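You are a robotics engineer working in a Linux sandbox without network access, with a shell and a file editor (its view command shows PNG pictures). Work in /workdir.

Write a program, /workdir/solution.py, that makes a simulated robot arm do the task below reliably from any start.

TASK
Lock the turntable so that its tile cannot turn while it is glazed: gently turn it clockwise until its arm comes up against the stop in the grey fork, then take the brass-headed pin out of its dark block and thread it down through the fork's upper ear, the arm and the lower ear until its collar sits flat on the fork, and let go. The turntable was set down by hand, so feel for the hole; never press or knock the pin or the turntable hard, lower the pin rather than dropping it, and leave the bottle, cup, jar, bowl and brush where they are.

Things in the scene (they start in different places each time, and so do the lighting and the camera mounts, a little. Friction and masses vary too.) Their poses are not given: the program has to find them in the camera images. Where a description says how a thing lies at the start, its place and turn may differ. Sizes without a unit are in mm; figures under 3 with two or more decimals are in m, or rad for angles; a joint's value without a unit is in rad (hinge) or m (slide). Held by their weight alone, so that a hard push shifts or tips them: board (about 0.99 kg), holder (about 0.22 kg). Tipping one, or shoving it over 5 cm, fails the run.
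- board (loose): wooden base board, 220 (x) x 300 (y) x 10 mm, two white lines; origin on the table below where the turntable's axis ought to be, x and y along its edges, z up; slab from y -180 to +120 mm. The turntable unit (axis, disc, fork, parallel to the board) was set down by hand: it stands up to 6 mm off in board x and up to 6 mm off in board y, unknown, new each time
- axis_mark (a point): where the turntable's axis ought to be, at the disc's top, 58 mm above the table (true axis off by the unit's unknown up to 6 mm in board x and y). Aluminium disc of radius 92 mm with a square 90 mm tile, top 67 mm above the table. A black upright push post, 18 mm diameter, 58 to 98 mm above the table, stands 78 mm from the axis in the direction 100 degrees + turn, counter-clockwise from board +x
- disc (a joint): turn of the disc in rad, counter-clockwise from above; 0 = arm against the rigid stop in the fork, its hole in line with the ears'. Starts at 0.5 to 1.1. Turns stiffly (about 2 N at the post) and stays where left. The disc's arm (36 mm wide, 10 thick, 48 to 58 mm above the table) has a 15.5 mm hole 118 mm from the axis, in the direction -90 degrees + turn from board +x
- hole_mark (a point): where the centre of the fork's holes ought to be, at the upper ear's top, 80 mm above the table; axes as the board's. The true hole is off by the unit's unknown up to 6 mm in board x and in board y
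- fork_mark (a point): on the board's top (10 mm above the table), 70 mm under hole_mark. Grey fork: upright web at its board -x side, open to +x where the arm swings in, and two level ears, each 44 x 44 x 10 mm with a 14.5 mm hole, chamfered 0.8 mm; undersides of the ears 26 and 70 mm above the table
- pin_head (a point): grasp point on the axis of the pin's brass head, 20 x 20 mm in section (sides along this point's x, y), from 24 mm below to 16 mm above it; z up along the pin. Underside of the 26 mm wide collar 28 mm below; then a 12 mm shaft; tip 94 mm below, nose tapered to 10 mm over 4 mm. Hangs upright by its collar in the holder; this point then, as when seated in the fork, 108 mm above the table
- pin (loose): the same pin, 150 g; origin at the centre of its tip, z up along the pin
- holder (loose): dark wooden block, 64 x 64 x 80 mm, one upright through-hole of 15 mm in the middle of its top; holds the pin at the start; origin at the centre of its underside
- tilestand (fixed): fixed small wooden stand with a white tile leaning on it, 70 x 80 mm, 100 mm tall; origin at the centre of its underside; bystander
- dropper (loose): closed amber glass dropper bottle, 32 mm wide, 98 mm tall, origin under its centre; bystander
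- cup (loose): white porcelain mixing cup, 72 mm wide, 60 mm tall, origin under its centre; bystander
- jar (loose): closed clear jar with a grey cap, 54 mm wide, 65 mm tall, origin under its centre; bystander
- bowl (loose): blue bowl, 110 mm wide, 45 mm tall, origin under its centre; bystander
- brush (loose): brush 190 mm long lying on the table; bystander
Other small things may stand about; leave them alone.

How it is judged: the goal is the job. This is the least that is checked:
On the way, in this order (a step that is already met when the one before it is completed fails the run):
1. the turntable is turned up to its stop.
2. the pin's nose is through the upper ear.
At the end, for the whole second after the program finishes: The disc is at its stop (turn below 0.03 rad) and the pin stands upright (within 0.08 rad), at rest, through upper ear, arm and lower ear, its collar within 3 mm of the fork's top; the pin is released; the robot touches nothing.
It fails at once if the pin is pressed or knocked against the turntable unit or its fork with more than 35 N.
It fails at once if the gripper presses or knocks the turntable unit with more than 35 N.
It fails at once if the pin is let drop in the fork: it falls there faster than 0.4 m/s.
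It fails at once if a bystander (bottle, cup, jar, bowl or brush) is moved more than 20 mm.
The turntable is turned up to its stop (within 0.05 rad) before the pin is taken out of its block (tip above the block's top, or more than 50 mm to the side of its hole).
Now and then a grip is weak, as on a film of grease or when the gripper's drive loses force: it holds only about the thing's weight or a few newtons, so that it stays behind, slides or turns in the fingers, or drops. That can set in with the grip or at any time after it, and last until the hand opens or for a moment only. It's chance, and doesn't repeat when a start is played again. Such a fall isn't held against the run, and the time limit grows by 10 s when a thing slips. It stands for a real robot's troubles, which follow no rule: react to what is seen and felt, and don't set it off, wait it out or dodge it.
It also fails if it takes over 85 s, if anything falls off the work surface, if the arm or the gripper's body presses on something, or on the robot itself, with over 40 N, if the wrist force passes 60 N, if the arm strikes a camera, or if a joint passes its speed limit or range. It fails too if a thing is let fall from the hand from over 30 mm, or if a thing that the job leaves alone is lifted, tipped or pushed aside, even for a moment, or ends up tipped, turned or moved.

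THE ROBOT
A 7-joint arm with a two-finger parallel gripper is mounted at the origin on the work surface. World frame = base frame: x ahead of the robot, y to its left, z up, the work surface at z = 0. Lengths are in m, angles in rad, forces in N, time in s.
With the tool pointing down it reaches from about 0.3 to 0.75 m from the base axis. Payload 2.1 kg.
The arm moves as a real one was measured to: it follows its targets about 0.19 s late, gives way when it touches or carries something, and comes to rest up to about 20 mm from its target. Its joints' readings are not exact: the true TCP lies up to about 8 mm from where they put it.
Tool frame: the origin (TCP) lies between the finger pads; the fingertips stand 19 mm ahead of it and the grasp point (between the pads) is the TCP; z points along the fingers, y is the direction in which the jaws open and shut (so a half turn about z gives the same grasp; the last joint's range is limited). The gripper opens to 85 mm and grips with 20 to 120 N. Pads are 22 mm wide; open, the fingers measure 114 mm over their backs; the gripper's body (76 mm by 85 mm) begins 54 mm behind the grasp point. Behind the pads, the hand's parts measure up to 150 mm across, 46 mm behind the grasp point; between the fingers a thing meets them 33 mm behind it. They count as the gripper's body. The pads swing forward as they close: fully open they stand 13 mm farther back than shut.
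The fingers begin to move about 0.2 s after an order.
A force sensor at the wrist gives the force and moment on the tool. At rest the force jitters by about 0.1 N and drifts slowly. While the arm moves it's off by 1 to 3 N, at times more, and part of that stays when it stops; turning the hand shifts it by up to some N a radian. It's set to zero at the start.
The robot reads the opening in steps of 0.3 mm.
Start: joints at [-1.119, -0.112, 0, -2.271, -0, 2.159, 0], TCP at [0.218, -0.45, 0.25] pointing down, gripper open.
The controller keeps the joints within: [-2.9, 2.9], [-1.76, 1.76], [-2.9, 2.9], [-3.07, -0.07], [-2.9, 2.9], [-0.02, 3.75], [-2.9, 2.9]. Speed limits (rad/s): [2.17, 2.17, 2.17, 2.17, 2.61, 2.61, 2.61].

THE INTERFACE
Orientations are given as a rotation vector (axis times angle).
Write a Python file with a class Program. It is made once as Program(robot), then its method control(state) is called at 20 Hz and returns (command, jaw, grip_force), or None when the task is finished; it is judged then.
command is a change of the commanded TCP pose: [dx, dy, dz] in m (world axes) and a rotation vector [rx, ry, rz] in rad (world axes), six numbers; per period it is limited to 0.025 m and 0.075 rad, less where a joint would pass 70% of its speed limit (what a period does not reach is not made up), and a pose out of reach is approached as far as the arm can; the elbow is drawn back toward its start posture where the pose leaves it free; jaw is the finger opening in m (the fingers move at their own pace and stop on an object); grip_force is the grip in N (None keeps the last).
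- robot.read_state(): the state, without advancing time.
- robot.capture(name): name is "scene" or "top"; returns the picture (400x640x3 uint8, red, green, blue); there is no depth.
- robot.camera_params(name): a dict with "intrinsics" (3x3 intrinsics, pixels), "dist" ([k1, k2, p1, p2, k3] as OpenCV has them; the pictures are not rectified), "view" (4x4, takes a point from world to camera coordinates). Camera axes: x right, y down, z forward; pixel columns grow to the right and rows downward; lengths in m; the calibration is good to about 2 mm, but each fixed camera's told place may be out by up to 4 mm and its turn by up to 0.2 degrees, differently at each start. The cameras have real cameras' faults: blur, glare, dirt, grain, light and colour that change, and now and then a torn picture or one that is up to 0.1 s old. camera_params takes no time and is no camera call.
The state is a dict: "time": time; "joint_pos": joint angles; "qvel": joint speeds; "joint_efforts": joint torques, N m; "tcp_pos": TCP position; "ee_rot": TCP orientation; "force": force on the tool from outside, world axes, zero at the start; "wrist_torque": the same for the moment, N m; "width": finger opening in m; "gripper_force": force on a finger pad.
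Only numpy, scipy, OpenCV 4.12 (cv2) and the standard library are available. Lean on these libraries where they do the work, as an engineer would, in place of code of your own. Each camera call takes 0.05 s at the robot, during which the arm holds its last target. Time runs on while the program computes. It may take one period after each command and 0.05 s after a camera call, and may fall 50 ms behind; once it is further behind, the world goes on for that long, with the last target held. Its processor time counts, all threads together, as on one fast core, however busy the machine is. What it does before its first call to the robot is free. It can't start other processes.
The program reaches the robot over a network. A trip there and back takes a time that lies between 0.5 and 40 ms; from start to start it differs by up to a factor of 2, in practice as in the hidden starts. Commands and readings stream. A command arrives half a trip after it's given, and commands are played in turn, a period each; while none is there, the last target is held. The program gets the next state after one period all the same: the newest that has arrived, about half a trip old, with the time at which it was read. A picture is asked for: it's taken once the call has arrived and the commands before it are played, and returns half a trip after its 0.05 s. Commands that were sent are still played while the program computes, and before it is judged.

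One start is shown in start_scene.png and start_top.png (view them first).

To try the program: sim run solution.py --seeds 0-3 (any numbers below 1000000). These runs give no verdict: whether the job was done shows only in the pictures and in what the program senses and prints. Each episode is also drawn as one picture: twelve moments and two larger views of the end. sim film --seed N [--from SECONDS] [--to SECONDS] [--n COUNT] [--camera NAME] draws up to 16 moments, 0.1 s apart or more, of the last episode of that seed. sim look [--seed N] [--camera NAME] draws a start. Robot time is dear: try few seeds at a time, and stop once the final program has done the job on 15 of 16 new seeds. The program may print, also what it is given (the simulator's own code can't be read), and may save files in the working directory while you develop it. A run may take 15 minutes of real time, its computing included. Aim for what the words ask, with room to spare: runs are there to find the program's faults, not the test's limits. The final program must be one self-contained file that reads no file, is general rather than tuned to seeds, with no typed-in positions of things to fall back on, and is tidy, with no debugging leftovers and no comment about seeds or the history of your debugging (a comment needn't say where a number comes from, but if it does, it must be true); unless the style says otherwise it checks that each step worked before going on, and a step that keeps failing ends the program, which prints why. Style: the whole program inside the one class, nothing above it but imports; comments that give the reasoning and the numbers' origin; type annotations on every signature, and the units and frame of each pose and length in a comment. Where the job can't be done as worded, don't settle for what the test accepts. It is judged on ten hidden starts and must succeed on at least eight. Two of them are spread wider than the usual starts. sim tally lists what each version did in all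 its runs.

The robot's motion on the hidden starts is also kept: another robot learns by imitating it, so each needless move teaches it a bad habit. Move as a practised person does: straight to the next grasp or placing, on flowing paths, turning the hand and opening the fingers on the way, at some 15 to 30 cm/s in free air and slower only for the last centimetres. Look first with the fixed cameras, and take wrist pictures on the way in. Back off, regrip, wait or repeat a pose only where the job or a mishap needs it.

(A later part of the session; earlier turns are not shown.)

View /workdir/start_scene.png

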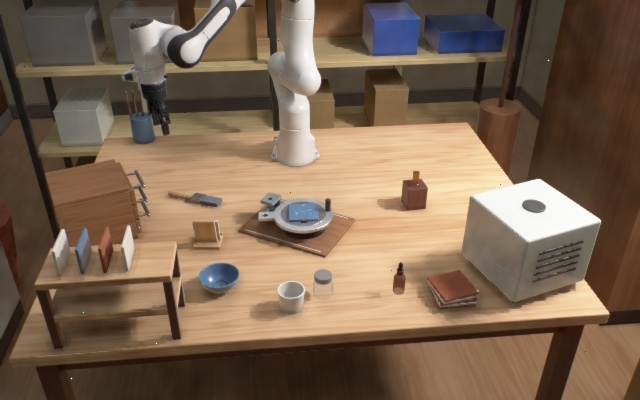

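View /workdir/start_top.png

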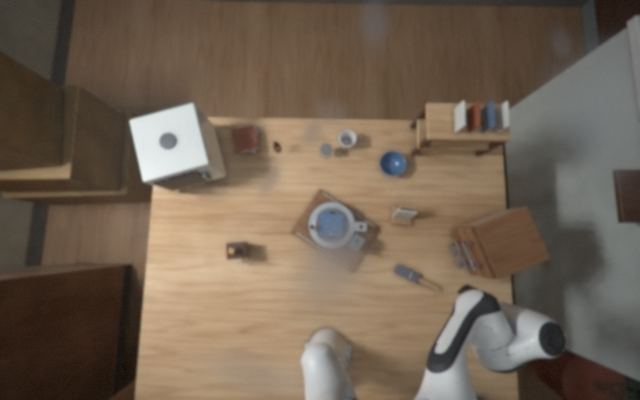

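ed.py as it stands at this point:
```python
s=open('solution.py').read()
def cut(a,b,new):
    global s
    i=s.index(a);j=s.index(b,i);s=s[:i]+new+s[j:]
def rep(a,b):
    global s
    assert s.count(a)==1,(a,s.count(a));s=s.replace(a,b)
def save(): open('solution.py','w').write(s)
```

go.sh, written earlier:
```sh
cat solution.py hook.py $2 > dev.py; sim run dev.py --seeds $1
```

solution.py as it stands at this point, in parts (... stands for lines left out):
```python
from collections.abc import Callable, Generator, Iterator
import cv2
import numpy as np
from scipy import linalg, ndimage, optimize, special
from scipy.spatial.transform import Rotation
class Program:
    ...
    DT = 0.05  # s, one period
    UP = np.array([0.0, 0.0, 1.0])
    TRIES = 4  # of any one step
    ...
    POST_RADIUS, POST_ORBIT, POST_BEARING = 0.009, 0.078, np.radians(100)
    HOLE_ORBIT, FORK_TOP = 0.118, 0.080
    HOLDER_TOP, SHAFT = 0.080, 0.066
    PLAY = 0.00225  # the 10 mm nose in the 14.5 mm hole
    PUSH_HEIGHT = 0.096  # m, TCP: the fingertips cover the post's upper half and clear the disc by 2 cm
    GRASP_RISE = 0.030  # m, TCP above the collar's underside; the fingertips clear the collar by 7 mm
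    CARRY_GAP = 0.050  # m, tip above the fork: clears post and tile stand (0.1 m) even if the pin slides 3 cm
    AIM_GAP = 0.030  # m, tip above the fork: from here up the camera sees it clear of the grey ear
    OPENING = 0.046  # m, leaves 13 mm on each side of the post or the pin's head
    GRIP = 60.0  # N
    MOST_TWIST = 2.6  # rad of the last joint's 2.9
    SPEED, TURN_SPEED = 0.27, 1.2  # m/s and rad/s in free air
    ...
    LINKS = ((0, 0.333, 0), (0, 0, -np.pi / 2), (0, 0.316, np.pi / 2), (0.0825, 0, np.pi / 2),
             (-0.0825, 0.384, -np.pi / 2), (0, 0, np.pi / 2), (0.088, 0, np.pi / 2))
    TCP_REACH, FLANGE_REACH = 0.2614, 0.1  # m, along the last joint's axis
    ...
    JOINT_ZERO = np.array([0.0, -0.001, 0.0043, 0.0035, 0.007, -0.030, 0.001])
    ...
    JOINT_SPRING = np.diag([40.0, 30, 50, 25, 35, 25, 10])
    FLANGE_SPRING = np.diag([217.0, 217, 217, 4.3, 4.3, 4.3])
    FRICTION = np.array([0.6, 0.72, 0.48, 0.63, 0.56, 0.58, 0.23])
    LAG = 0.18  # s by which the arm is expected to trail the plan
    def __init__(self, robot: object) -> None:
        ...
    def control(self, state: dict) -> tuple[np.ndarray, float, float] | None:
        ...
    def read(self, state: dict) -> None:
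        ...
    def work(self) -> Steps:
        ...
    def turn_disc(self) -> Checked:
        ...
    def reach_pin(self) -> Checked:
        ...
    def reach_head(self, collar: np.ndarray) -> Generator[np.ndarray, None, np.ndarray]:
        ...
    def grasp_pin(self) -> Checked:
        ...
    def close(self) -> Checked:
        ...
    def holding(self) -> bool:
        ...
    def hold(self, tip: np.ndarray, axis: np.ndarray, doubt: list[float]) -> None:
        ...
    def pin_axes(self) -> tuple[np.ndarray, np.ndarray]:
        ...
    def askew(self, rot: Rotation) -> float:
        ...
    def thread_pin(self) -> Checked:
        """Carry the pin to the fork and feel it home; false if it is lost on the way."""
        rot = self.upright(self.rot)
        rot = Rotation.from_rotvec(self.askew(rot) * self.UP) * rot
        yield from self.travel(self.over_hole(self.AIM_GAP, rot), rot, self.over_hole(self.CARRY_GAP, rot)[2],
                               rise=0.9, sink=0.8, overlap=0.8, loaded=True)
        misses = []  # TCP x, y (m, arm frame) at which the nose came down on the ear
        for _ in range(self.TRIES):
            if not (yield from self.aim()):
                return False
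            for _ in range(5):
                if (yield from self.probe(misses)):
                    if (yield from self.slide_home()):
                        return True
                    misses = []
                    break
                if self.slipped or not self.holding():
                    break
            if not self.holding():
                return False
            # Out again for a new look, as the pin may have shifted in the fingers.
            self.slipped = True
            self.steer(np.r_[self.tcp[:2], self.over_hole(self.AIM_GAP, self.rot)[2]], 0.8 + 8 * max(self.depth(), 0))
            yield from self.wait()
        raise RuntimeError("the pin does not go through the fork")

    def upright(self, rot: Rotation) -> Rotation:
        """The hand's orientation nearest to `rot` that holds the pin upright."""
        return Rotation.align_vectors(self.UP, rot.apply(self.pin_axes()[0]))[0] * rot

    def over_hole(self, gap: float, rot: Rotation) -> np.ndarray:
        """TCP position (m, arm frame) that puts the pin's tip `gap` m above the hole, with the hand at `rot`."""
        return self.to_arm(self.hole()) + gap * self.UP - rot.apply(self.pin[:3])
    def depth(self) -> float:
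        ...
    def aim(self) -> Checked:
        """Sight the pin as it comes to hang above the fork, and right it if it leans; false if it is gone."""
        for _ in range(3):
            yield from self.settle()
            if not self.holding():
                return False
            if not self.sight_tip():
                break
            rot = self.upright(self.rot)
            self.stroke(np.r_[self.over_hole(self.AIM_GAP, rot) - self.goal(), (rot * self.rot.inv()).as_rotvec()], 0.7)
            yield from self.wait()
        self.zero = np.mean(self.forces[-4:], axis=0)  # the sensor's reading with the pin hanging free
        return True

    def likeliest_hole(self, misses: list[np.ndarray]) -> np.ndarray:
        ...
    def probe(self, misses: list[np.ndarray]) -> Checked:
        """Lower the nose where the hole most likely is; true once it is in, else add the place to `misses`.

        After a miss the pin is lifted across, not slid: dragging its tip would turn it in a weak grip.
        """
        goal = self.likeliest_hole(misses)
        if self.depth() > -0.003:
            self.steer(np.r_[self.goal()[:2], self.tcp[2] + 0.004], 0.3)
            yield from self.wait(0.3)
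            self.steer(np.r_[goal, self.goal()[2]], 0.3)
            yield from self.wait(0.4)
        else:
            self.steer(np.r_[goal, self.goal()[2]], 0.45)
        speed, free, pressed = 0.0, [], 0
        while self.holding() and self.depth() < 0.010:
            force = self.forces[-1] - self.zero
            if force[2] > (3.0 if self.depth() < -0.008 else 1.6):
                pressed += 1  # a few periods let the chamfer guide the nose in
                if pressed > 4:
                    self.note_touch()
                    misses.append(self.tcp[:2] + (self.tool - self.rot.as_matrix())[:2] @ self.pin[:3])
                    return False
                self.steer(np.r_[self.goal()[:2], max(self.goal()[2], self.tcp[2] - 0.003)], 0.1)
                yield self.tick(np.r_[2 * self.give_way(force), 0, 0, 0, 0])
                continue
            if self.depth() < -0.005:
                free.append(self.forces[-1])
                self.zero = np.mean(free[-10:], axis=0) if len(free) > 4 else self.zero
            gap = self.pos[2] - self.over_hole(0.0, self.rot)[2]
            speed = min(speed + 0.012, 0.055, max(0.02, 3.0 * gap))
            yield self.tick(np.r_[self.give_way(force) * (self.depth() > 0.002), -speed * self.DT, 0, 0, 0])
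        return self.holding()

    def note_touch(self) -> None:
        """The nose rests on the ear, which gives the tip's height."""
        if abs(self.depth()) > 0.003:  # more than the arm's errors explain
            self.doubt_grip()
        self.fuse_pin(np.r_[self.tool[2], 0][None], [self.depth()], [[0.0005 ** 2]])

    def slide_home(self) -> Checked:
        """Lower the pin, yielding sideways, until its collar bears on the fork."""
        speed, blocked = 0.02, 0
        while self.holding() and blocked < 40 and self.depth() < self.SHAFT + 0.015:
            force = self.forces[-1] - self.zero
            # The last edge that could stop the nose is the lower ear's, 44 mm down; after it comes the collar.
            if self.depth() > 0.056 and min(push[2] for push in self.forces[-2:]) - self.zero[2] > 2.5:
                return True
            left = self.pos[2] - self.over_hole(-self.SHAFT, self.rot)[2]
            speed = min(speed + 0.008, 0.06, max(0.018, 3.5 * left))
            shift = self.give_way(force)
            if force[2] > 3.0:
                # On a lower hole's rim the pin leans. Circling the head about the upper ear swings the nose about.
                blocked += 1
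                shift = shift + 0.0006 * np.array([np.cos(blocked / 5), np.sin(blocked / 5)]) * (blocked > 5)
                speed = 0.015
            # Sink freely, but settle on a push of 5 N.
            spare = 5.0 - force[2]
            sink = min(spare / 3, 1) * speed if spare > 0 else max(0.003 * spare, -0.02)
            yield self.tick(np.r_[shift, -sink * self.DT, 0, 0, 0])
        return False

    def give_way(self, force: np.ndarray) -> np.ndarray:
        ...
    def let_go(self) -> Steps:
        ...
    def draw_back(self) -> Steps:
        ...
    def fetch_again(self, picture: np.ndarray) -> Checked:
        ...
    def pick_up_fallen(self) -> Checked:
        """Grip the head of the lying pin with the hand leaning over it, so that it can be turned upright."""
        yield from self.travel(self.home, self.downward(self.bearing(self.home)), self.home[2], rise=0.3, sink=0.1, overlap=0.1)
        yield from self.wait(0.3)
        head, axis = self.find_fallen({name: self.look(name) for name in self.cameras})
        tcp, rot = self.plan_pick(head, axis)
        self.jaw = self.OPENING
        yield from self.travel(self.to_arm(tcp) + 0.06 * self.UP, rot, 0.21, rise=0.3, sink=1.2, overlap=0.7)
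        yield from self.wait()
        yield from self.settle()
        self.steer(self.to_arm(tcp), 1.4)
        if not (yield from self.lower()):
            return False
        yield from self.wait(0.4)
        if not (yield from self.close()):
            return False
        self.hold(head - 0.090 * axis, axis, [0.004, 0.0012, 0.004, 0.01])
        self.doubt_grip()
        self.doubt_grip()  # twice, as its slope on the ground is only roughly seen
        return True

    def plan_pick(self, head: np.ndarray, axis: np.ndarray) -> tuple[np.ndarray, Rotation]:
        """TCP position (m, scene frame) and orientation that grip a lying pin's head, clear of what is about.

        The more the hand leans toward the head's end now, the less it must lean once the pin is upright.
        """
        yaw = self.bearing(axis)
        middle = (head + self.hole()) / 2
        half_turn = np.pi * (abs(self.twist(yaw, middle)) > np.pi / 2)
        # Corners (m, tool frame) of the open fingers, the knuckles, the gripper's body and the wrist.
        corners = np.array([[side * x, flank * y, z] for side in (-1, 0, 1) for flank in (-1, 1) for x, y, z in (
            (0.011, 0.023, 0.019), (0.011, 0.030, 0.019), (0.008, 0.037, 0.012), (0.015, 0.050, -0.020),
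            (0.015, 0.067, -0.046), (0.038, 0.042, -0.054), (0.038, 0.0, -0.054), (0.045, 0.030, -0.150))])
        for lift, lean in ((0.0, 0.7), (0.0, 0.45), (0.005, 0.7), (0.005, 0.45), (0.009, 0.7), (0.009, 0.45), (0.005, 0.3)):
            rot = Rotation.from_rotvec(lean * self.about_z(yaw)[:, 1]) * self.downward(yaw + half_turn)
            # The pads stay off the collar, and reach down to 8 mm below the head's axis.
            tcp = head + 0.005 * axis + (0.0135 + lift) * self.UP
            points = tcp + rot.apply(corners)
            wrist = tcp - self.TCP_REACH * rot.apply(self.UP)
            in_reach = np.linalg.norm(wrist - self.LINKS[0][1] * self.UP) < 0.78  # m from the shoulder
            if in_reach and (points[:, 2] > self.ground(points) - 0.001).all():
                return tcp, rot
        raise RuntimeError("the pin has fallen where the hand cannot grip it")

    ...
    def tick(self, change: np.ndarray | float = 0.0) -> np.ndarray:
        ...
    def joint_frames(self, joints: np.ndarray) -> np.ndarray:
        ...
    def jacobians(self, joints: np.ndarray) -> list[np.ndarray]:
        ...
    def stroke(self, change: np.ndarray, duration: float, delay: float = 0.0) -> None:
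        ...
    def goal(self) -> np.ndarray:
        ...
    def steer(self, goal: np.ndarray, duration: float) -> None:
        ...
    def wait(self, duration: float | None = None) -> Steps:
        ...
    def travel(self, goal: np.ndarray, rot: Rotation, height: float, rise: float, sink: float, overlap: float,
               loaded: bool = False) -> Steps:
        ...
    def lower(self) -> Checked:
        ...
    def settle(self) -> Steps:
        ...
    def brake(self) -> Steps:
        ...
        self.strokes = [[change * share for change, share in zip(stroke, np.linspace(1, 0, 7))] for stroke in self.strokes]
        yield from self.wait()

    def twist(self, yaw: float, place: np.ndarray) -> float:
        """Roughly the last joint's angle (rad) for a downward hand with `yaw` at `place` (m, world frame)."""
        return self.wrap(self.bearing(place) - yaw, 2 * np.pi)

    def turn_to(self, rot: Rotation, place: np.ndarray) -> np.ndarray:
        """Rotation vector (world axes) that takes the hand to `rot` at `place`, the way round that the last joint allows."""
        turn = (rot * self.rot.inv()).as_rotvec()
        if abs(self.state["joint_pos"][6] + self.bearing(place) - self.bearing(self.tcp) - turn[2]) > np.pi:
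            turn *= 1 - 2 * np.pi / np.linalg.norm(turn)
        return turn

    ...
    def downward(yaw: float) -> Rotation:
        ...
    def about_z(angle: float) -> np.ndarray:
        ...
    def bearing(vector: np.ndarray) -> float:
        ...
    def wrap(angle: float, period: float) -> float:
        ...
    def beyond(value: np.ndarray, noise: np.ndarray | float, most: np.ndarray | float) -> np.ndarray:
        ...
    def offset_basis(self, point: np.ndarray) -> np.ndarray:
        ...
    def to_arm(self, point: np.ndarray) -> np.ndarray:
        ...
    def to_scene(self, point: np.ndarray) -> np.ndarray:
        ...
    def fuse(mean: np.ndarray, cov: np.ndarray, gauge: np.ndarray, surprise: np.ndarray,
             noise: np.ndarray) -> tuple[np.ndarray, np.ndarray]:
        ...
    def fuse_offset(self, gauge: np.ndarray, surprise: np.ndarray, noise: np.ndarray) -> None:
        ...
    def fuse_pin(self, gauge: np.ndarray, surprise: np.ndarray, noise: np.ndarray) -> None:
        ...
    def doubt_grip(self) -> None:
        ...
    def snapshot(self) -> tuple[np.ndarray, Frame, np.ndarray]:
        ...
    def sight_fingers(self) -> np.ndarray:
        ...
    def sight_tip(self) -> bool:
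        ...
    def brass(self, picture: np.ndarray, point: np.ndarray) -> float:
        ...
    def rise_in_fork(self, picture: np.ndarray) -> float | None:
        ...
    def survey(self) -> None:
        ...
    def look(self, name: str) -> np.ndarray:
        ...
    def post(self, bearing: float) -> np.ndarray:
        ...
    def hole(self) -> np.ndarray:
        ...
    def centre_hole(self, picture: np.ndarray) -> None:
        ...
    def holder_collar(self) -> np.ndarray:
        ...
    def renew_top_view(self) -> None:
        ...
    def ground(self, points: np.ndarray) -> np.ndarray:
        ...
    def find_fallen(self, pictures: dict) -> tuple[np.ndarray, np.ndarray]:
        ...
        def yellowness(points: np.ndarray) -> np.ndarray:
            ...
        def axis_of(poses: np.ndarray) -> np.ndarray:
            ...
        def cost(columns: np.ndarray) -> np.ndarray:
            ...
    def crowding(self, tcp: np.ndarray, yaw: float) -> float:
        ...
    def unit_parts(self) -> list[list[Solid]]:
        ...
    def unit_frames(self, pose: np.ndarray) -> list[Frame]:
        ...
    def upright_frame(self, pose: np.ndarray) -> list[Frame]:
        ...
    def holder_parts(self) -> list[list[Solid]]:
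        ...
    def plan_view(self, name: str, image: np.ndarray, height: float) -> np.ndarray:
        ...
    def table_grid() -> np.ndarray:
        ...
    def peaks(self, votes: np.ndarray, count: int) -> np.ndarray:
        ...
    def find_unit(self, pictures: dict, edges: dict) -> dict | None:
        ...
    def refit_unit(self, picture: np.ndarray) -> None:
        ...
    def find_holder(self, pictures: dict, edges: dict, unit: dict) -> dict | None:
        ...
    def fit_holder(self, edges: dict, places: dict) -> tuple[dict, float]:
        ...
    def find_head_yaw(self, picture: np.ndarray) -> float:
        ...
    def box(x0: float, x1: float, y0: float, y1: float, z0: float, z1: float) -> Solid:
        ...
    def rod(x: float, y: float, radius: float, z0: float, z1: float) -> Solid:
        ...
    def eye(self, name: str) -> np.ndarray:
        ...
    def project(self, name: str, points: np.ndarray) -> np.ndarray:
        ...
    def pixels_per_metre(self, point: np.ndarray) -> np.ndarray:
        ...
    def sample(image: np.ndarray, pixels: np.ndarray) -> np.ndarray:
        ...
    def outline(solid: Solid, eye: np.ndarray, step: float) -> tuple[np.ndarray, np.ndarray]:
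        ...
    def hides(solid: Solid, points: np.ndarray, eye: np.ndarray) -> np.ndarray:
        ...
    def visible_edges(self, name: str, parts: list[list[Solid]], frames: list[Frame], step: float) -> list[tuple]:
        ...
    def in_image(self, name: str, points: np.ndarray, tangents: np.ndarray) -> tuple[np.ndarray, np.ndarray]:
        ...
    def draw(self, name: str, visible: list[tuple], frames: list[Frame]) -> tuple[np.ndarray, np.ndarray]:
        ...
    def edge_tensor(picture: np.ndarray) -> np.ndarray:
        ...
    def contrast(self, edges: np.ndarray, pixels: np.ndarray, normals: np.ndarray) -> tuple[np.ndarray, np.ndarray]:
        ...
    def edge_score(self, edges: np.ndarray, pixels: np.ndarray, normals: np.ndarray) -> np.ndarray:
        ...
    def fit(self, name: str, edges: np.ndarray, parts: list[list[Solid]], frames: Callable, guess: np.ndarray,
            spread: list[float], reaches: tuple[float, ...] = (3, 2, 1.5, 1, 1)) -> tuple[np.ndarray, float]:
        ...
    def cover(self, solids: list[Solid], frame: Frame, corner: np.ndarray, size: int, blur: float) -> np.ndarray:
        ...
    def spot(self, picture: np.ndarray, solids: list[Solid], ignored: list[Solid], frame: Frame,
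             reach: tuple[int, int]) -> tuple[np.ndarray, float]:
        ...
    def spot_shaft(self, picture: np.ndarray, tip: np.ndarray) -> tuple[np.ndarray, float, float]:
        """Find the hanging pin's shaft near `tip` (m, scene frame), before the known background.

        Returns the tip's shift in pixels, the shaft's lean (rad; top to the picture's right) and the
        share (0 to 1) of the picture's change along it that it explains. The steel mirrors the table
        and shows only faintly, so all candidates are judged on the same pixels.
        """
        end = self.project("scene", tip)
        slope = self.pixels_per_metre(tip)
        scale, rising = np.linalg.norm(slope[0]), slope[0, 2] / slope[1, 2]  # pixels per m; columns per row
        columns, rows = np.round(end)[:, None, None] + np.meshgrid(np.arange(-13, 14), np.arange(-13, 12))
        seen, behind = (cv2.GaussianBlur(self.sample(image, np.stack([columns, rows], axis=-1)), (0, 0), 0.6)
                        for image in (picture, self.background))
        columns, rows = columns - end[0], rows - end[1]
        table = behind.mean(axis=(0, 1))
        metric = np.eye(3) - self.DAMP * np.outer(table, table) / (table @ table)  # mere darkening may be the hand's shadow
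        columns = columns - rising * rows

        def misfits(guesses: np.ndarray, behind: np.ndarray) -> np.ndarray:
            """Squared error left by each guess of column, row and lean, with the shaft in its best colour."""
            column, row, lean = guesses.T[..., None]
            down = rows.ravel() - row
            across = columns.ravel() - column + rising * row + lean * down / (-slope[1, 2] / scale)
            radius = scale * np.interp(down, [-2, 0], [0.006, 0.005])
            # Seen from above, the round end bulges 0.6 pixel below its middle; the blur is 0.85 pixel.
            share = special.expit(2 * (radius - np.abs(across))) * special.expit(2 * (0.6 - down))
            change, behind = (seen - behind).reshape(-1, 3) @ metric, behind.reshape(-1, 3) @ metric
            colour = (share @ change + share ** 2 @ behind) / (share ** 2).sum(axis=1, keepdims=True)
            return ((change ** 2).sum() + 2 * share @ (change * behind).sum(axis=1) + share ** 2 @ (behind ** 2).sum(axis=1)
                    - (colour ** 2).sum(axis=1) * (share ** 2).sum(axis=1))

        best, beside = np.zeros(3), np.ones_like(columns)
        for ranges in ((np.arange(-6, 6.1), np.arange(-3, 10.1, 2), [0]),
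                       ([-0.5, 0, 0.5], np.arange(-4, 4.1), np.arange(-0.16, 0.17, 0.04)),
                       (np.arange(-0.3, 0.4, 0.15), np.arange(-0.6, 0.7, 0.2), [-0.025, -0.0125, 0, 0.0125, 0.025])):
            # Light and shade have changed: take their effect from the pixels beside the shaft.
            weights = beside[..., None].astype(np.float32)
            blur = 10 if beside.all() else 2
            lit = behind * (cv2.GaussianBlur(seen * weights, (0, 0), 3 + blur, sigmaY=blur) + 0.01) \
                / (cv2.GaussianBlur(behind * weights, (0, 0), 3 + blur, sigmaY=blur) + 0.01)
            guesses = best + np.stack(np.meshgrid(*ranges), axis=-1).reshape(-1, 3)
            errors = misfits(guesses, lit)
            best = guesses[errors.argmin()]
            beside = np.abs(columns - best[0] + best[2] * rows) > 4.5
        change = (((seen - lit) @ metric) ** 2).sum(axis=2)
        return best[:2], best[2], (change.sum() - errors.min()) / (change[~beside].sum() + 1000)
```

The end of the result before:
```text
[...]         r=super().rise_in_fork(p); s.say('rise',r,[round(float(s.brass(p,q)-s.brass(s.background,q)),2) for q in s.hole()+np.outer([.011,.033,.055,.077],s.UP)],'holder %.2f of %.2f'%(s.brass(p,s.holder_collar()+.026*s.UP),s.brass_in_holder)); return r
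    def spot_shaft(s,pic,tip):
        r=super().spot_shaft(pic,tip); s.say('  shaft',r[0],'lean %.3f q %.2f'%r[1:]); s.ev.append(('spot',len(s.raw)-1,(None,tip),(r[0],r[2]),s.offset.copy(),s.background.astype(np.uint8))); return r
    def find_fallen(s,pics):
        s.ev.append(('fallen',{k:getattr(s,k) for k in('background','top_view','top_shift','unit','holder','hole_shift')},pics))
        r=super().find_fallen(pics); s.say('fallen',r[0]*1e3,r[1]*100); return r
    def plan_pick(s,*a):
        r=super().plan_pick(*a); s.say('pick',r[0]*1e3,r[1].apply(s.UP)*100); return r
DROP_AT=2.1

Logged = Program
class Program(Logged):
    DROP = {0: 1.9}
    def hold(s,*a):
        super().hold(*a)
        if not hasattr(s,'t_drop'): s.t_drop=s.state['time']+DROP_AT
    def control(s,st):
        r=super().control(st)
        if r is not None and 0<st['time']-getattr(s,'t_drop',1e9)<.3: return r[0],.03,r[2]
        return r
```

```bash
cd /workdir && sed -n 999,1127p solution.py; sim tally | tail -30; ls
```

```text
                               [0.005, 0.005, 0.2], (1.5, 1, 1, 1)) for name, place in places.items()}
        return {name: pose for name, (pose, _) in fits.items()}, sum(score for _, score in fits.values())

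    def find_head_yaw(self, picture: np.ndarray) -> float:
        """The yaw (rad, give or take quarter turns) of the pin's head in the holder.

        The head is only 7 to 9 pixels wide, too small for edges. So each yaw is drawn, its faces
        are given the colours that suit best, and the closest likeness wins.
        """
        foot = np.r_[self.holder[:2], 0]
        middle = self.project("scene", foot + 0.115 * self.UP)
        corner = np.round(middle).astype(int) - 12
        pixels = np.stack(np.meshgrid(np.arange(24), np.arange(24)), axis=-1) + corner
        near = (np.abs(pixels - middle) < [7, 6]).all(axis=-1)
        nudges = np.stack(np.meshgrid(np.linspace(-0.5, 0.5, 5), [-0.5, 0, 0.5]), axis=-1).reshape(-1, 1, 2)
        seen = cv2.remap(picture, (pixels[near] + nudges).astype(np.float32), None, cv2.INTER_CUBIC)
        block = self.cover(self.holder_parts()[0][:1], (self.about_z(self.holder[2]), foot), corner, 24, 0.6)
        bevelled = [self.box(-9.8, 9.8, -8, 8, 84, 123.5), self.box(-8, 8, -9.8, 9.8, 84, 123.5)]
        lid, side = [self.box(-9, 9, -9, 9, 123.5, 123.5)], [self.box(9, 9, -9, 9, 84, 123)]
        yaws, misfits = self.bearing(self.eye("scene") - foot) - np.arange(12) * np.pi / 24, []
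        for yaw in yaws:
            head, top, face = (self.cover(solids, (self.about_z(yaw), foot), corner, 24, 0.6) for solids in (bevelled, lid, side))
            shading = head * (pixels[..., 1] - middle[1]) / 6
            layers = np.stack([1 - head, (1 - head) * block, head, top, face, shading], axis=-1)[near]
            rest = seen - layers @ (np.linalg.pinv(layers, 1e-3) @ seen)
            misfits.append(np.sqrt(np.abs(rest).mean(axis=2) + 1).mean(axis=1).min())  # the root spares glints
        return yaws[np.argmin(misfits)]

    # ------------------------------------------------------------------ shape models in pictures

    @staticmethod
    def box(x0: float, x1: float, y0: float, y1: float, z0: float, z1: float) -> Solid:
        """A box from its extents in mm."""
        return "box", np.array([x0, y0, z0]) / 1000, np.array([x1, y1, z1]) / 1000

    @staticmethod
    def rod(x: float, y: float, radius: float, z0: float, z1: float) -> Solid:
        """A cylinder along z, in mm."""
        return "rod", np.array([x - radius, y - radius, z0]) / 1000, np.array([x + radius, y + radius, z1]) / 1000

    def eye(self, name: str) -> np.ndarray:
        """A camera's position (m, world frame)."""
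        view = self.cameras[name]["view"]
        return -view[:3, :3].T @ view[:3, 3]

    def project(self, name: str, points: np.ndarray) -> np.ndarray:
        """Pixels of points (m, world frame) in an array of any shape. The lenses distort only radially."""
        camera = self.cameras[name]
        view, matrix, (k1, k2, _, _, k3) = camera["view"], camera["intrinsics"], camera["dist"]
        local = points @ view[:3, :3].T + view[:3, 3]
        flat = local[..., :2] / local[..., 2:]
        r2 = flat[..., :1] ** 2 + flat[..., 1:] ** 2
        return flat * (1 + r2 * (k1 + r2 * (k2 + r2 * k3))) * matrix.diagonal()[:2] + matrix[:2, 2]

    def pixels_per_metre(self, point: np.ndarray) -> np.ndarray:
        """2x3 derivative of the scene camera's projection at `point` (m, scene frame)."""
        return (self.project("scene", point + 0.001 * np.eye(3)) - self.project("scene", point)).T / 0.001

    @staticmethod
    def sample(image: np.ndarray, pixels: np.ndarray) -> np.ndarray:
        """Interpolate a three-channel image at pixels in an array of any shape."""
        grid = pixels.reshape(-1, pixels.shape[-2], 2).astype(np.float32)
        return cv2.remap(image, grid, None, cv2.INTER_LINEAR, borderMode=cv2.BORDER_REPLICATE).reshape(*pixels.shape[:-1], 3)

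    @staticmethod
    def outline(solid: Solid, eye: np.ndarray, step: float) -> tuple[np.ndarray, np.ndarray]:
        """Points `step` m apart on a solid's edges, and their tangents; all, like `eye`, in the part's frame."""
        kind, low, high = solid
        middle, half = (low + high) / 2, (high - low) / 2
        points, tangents = [], []
        if kind == "box":
            lines = [(middle + half * np.roll([0, a, b], axis), axis) for axis in range(3) for a in (-1, 1) for b in (-1, 1)]
        else:
            angles = np.linspace(0, 2 * np.pi, max(10, int(2 * np.pi * half[0] / step)), endpoint=False)
            spokes = np.c_[np.cos(angles), np.sin(angles), np.zeros_like(angles)]
            for height in {low[2], high[2]}:
                points.append(np.r_[middle[:2], height] + half[0] * spokes)
                tangents.append(spokes[:, [1, 0, 2]] * [-1, 1, 0])
            flank = (eye - middle)[[1, 0, 2]] * [1, -1, 0]
            lines = [(middle + side * half[0] * flank / np.linalg.norm(flank), 2) for side in (-1, 1)]
        for centre, axis in lines:
            count = int(2 * half[axis] / step)
            points.append(centre + np.outer((np.arange(count) - (count - 1) / 2) * step, np.eye(3)[axis]))
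            tangents.append(np.tile(np.eye(3)[axis], (count, 1)))
        return np.vstack(points), np.vstack(tangents)

    @staticmethod
    def hides(solid: Solid, points: np.ndarray, eye: np.ndarray) -> np.ndarray:
        """Which points the solid hides from `eye` (m, the part's frame)."""
        kind, low, high = solid
        low, high = low + 0.0002, high - 0.0002  # so that it does not hide its own visible edges
        if high[2] <= low[2]:
            return np.zeros(len(points), bool)
        rays = eye - points + 1e-9
        a, b = (low - points) / rays, (high - points) / rays
        enter, leave = np.minimum(a, b).max(axis=1), np.maximum(a, b).min(axis=1)
        if kind == "rod":
            start = points[:, :2] - (low + high)[:2] / 2
            square, mixed = (rays[:, :2] ** 2).sum(axis=1), (start * rays[:, :2]).sum(axis=1)
            root = np.sqrt(np.maximum(mixed ** 2 - square * ((start ** 2).sum(axis=1) - (high - low)[0] ** 2 / 4), 0))
            enter, leave = np.maximum(enter, (-mixed - root) / square), np.minimum(leave, (-mixed + root) / square)
        return leave > np.maximum(enter, 0)

    def visible_edges(self, name: str, parts: list[list[Solid]], frames: list[Frame], step: float) -> list[tuple]:
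        """For each part, the edge points (m, its own frame) and tangents that the camera sees."""
        eye, visible = self.eye(name), []
        for part, (axes, origin) in zip(parts, frames):
            points, tangents = map(np.vstack, zip(*(self.outline(solid, (eye - origin) @ axes, step) for solid in part)))
            seen = np.ones(len(points), bool)
            for other, (other_axes, other_origin) in zip(parts, frames):
                there = (points @ axes.T + origin - other_origin) @ other_axes
                for solid in other:
                    seen &= ~self.hides(solid, there, (eye - other_origin) @ other_axes)
            visible.append((points[seen], tangents[seen]))
        return visible

    def in_image(self, name: str, points: np.ndarray, tangents: np.ndarray) -> tuple[np.ndarray, np.ndarray]:
        """Pixels and unit normals of edge points (m, world frame)."""
        pixels = self.project(name, points)
        along = self.project(name, points + 0.001 * tangents) - pixels
        return pixels, along[..., ::-1] * [1, -1] / np.linalg.norm(along, axis=-1, keepdims=True)

    def draw(self, name: str, visible: list[tuple], frames: list[Frame]) -> tuple[np.ndarray, np.ndarray]:
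        """Pixels and unit normals of the parts' edges, with the parts at `frames`."""
        placed = [(points @ axes.T + origin, tangents @ axes.T) for (points, tangents), (axes, origin) in zip(visible, frames)]
        return self.in_image(name, *map(np.vstack, zip(*placed)))

    @staticmethod
    def edge_tensor(picture: np.ndarray) -> np.ndarray:
version 1, grab.py: 2 runs, on seeds 0-1; peak wrist force 0 N, highest fall 0 mm, largest shift of a thing to be left alone 0 mm
version 2, grab.py: 12 runs, on seeds 2-13; peak wrist force 0 N, highest fall 0 mm, largest shift of a thing to be left alone 0 mm
version 3, ident.py: 1 runs, on seeds 7; peak wrist force 1 N, highest fall 0 mm, largest shift of a thing to be left alone 0 mm
version 4, dev.py: 2 runs, on seeds 4,7; peak wrist force 9 N, highest fall 0 mm, largest shift of a thing to be left alone 6 mm
version 5, dev.py: 4 runs, on seeds 0-3; peak wrist force 0 N, highest fall 0 mm, largest shift of a thing to be left alone 0 mm
version 6, dev.py: 4 runs, on seeds 0-3; peak wrist force 8 N, highest fall 0 mm, largest shift of a thing to be left alone 1 mm
version 7, dev.py: 12 runs, on seeds 5-16; peak wrist force 21 N, highest fall 0 mm, largest shift of a thing to be left alone 3 mm
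version 8, dev.py: 6 runs, on seeds 0,5-6,8,12,14; peak wrist force 8 N, highest fall 0 mm, largest shift of a thing to be left alone 6 mm
version 9, dev.py: 6 runs, on seeds 0,8,12,17-19; peak wrist force 8 N, highest fall 0 mm, largest shift of a thing to be left alone 3 mm
version 10, dev.py: 4 runs, on seeds 1-3,9; peak wrist force 8 N, highest fall 46 mm, largest shift of a thing to be left alone 1 mm
version 11, dev.py: 2 runs, on seeds 1,3; peak wrist force 12 N, highest fall 48 mm, largest shift of a thing to be left alone 0 mm
version 12, dev.py: 3 runs, on seeds 2,10-11; peak wrist force 7 N, highest fall 101 mm, largest shift of a thing to be left alone 1 mm
The program as it stands hasn't run.
cal.py
d1.py
d2.py
data
dev.py
drop.py
ed.py
go.sh
grab.py
hook.py
ident.py
kin.py
off.py
pics
pl.py
plt.py
pr.py
refit.py
solution.py
start_scene.png
start_top.png
sur.py
t1.py
t10.py
t11.py
t12.py
t13.py
t14.py
t15.py
t16.py
t17.py
t2.py
t3.py
t4.py
t5.py
t6.py
t7.py
t8.py
t9.py
tune.py
v0.py
view.py
view2.py
vis.py
```

```bash
cd /workdir && cp solution.py bak1.py && cat > e.py <<'EOF'
from ed import *
import ed
rep("""        table = behind.mean(axis=(0, 1))
        metric = np.eye(3) - self.DAMP * np.outer(table, table) / (table @ table)  # mere darkening may be the hand's shadow
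""","")
rep("(seen - behind).reshape(-1, 3) @ metric, behind.reshape(-1, 3) @ metric","(seen - behind).reshape(-1, 3), behind.reshape(-1, 3)")
rep("(((seen - lit) @ metric) ** 2).sum(axis=2)","((seen - lit) ** 2).sum(axis=2)")

rep("""        rot = self.upright(self.rot)
        rot = Rotation.from_rotvec(self.askew(rot) * self.UP) * rot
""","""        rot = self.carrying()
""")
rep("""            # Out again for a new look, as the pin may have shifted in the fingers.
            self.slipped = True
""","""            # Out again for a new look. Either the pin has shifted in the fingers, or it was misjudged.
            if self.slipped:
                misses = []
            self.pin_cov[:3, :3] += 0.002 ** 2 * self.tool[:2].T @ self.tool[:2]
""")
rep("""    def upright(self, rot: Rotation) -> Rotation:
""","""    def carrying(self) -> Rotation:
        \"\"\"The hand's orientation for threading: the pin upright and in view, the wrist well within reach.\"\"\"
        rot = self.upright(self.rot)
        extras = np.linspace(-1.4, 1.4, 15)  # rad; these help only a hand that leans, after picking up a fallen pin
        rots = [Rotation.from_rotvec((self.askew(rot) + extra) * self.UP) * rot for extra in extras]
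        stretches = np.array([self.stretch(self.over_hole(0.0, option), option) for option in rots])
        return rots[np.argmin(np.abs(extras) + 25 * np.maximum(stretches - 0.64, 0))]

    def upright(self, rot: Rotation) -> Rotation:
""")
rep("""            wrist = tcp - self.TCP_REACH * rot.apply(self.UP)
            in_reach = np.linalg.norm(wrist - self.LINKS[0][1] * self.UP) < 0.78  # m from the shoulder
            if in_reach and (points""","""            if self.stretch(tcp, rot) < 0.78 and (points""")
rep("""    def turn_to(self, rot""","""    def stretch(self, tcp: np.ndarray, rot: Rotation) -> float:
        \"\"\"Distance (m) from the shoulder to the last joint, for a hand at `tcp` (m, either frame) and `rot`.\"\"\"
        return np.linalg.norm(tcp - self.TCP_REACH * rot.apply(self.UP) - self.LINKS[0][1] * self.UP)

    def turn_to(self, rot""")
rep("""        while self.holding() and self.depth() < 0.010:
""","""        while self.holding() and self.depth() < 0.015:  # the disc's arm comes at 22 mm
""")
rep("(3.0 if self.depth() < -0.008 else 1.6)","(1.6 if abs(self.depth()) < 0.008 else 3.0)")
rep("""            speed = min(speed + 0.012, 0.055, max(0.02, 3.0 * gap))
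""","""            speed = min(speed + 0.012, 0.055, max(0.02, 3.0 * gap, 3.0 * self.depth()))
""")
rep("speed, blocked = 0.02, 0","speed, blocked = 0.04, 0")
rep("""        if abs(self.depth()) > 0.003:  # more than the arm's errors explain
            self.doubt_grip()
        self.fuse_pin(np.r_[self.tool[2], 0][None], [self.depth()], [[0.0005 ** 2]])
""","""        gauge = np.r_[self.tool[2], 0]
        if abs(self.depth()) > 0.002 + 2 * np.sqrt(gauge @ self.pin_cov @ gauge):  # more than the known errors explain
            self.doubt_grip()
        self.fuse_pin(gauge[None], [self.depth()], [[0.0005 ** 2]])
""")
rep("[0.004, 0.0012, 0.004, 0.01]","[0.004, 0.003, 0.004, 0.01]")
save()
EOF
python3 e.py && bash go.sh 1,2,11 d1.py
```

```text
seed 1: stopped at 82.12 s: the arm or the gripper's body pressed on something with over 40 N (arm wrist1 on table_c0) (82.12 s, 0.94 s of it while the program computed)
  {'wrist_N': 14.36, 'joint_speed': 0.71}
    0.00 unit [641.  96. 312. 997.] holder [608. 362.  23.] -1.66 off [ 0.   0.   0.  -7.3  4. ]
    3.86   spot [ 1.4 -0.4] 0.93
    3.86   off [-0.4 -1.6 -0.2 -7.5  2. ] surprise [ 1.4 -0.4]
    8.82   spot [0.  0.2] 0.96
    8.82   off [-0.5 -1.5  0.  -7.7  2. ] surprise [0.  0.2]
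    8.88   refit [-0.5 -0.5 -0.2] turn -0.016
    8.88   off [-0.1 -1.7  0.3 -6.6  1.8] surprise [1.7]
    10.19 hold [-1.4  0.  94.8  3.2] w 20.3 gf 59
    12.59 GRIP DIP 0.0 0.023659999999999997
    14.39 rise None [-0.03, -0.14, -0.02, 0.0] holder -0.03 of 0.25
    14.39   refit [-0.2 -0.1  1.3] turn -0.019
    14.39 rise None [-0.03, -0.14, -0.02, 0.0] holder -0.03 of 0.25
    18.31 fallen [608.1  16.9  70.4] [-81.3 -57.9  -5.8]
    18.31 pick [604.   14.   83.6] [ 52.5  37.4 -76.5]
    25.26 hold [  67.8    0.    66.6 -928. ] w 18.5 gf 61
    31.38   shaft [5.2 1.6] lean 0.185 q 0.58
    31.38   pin [   91.9    -4.7    44.8 -1352.4] moved [-16.5  27.7  -6.2]
    32.99   shaft [-0.8 -1.8] lean 0.185 q 0.28
    33.06   shaft [ 1.2 -5.2] lean 0.185 q 0.44
    33.12   shaft [-2.8  0.4] lean 0.185 q 0.65
    33.12   pin [  102.     -8.7    41.4 -1487.1] moved [-5.9  3.6 -9.2]
    34.74   shaft [-3.8 -1.4] lean 0.185 q 0.74
    34.74   pin [   98.8   -10.1    50.7 -1435.9] moved [ 2.3 -9.3  2.4]
    41.39 TOUCH depth -4.1 at [-47.5 -24.    4.1] F [-0.9  0.5  2.2]
    41.39   pin [  102.8   -12.3    48.8 -1442.5] moved [-3.   1.3 -3.7]
    46.34 TOUCH depth 3.4 at [-54.4 -29.   -3.4] F [-0.6  0.5  1.7]
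    46.34   pin [   99.3   -12.3    48.4 -1442.1] moved [ 0.  -0.1  3.5]
    51.74 TOUCH depth 0.6 at [-58.  -34.7  -0.6] F [-0.4  0.4  2.4]
    51.74   pin [   99.    -12.4    48.3 -1442.3] moved [-0.   0.   0.3]
    57.29 TOUCH depth 1.0 at [-63.8 -39.7  -1. ] F [-0.1  0.5  2.2]
    57.29   pin [   98.7   -12.3    48.4 -1441.1] moved [ 0.1 -0.1  0.3]
    63.34 TOUCH depth 9.7 at [-72.7 -45.   -9.7] F [-1.1  0.6  4.5]
    63.34   pin [   88.9   -12.3    47.3 -1439.7] moved [ 0.1 -0.2  9.9]
    65.07   shaft [ 1.2 -2.4] lean 0.185 q 0.53
    65.07   pin [   79.1   -11.5    46.8 -1405. ] moved [ 1.1 -0.4  9.8]
    66.68   shaft [-1.8  6.2] lean 0.185 q 0.57
    66.68   pin [   96.4   -11.4    52.7 -1371.1] moved [  1.2  -2.7 -18.1]
    68.30   shaft [ 0.2 -0.6] lean 0.145 q 0.48
    68.30   pin [   95.4   -11.1    52.7 -1365.4] moved [ 0.4 -0.1  1. ]
seed 2: ran (35.18 s, 0.74 s of it while the program computed)
  {'wrist_N': 8.15, 'joint_speed': 0.73}
    0.00 unit [586.  21.  13. 630.] holder [ 519. -371.  125.] -0.25 off [ 0.   0.   0.   0.3 -1.8]
    3.60   spot [1. 0.] 0.97
    3.60   off [-0.3 -1.2  0.   0.  -3.2] surprise [1. 0.]
    8.82   spot [-0.6  1.2] 0.97
    8.82   off [-1.8 -1.4  0.7 -1.3 -2.4] surprise [-0.6  1.2]
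    8.87   refit [-0.4 -0.1  2.9] turn -0.002
    8.87   off [-1.8 -1.2  0.6 -2.  -2.6] surprise [-1.]
    10.23 hold [ 0.8 -0.  93.9 -6.2] w 19.2 gf 59
    12.63 GRIP DIP 0.0 0.022879999999999998
    14.28 rise None [0.01, -0.01, 0.0, 0.0] holder 0.05 of 0.55
    14.28   refit [-0.2 -0.3 -0.3] turn -0.009
    14.28 rise None [0.01, -0.01, 0.0, 0.0] holder 0.05 of 0.55
    17.73 fallen [660.7 -24.9  70.4] [93.4 35.2 -6.2]
    17.73 pick [665.4 -23.2  83.5] [-40.7 -15.4 -90. ]
    24.53 hold [ -81.5   -0.    48.9 1184.2] w 19.0 gf 58
    27.95   shaft [-3.5  1.4] lean 0.068 q 0.97
    27.95   pin [ -91.7    1.3   41.4 1250.8] moved [ -4.3 -10.   -6.7]
    28.97   shaft [-0.4 -0.6] lean 0.015 q 0.97
    28.97   pin [ -90.4    1.9   40.7 1255.9] moved [ 0.3 -0.5  1.5]
    32.32 home True [ 0.4  0.4 -1.1] Fmax [1.3 1.1 3.3]
    33.62 rise 0.0 [0.87, 0.44, 0.01, 0.0] holder -0.04 of 0.55
    The turntable is locked.
    id 21148
seed 11: stopped at 44.73 s: the force at the wrist passed 60 N (44.73 s, 2.07 s of it while the program computed)
  {'wrist_N': 61.0, 'joint_speed': 0.72}
    0.00 unit [ 589.    2. -796.  553.] holder [475. 339. 237.] -1.34 off [ 0.   0.   0.  -0.6  2.5]
    3.77   spot [-0.6 -1.4] 0.95
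    3.77   off [ 0.7  0.5 -0.5  0.5  3.2] surprise [-0.6 -1.4]
       crowd 0.14
       crowd 0.11
       crowd 0.14
    8.69   spot [ 0.2 -0.6] 0.98
    8.69   off [ 0.4  0.3 -1.3  1.2  3.1] surprise [ 0.2 -0.6]
    8.74   refit [-0.5  0.1  3.2] turn -0.000
    8.74   off [ 0.5  0.3 -1.2  1.5  3. ] surprise [0.6]
    10.06 hold [-2.7 -0.  93.9  7.5] w 19.2 gf 59
    12.41 GRIP DIP 0.0 0.023919999999999997
    14.76 rise None [-0.01, 0.0, -0.01, -0.0] holder -0.02 of 0.53
    14.76   refit [-0.   0.  -0.9] turn 0.001
    14.76 rise None [-0.0, 0.0, -0.01, -0.0] holder -0.02 of 0.53
    18.04 fallen [363.2  -0.2  11.5] [-93.4 -34.5  -9.4]
    18.04 pick [358.6  -2.   24.6] [ 60.4  22.4 -76.5]
    26.53 rise None [-0.0, 0.0, -0.01, -0.0] holder -0.02 of 0.53
    26.53   refit [ 0.2  0.1 -1. ] turn 0.002
    26.53 rise None [-0.0, 0.0, -0.01, -0.0] holder -0.02 of 0.53
    29.82 fallen [363.3  -1.1  11.5] [-93.3 -34.6 -10.1]
    29.82 pick [358.6  -2.8  24.5] [ 60.4  22.4 -76.5]
    38.30 rise None [-0.0, 0.0, -0.01, -0.0] holder -0.02 of 0.53
    38.30   refit [-0.1 -0.   1.1] turn 0.002
    38.30 rise None [-0.0, 0.0, -0.01, -0.0] holder -0.02 of 0.53
    41.61 fallen [383.1   7.8  12. ] [-18.1 -97.9  -9.6]
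    41.61 pick [382.2   2.9  25. ] [ 11.7  63.3 -76.5]
3 run
```

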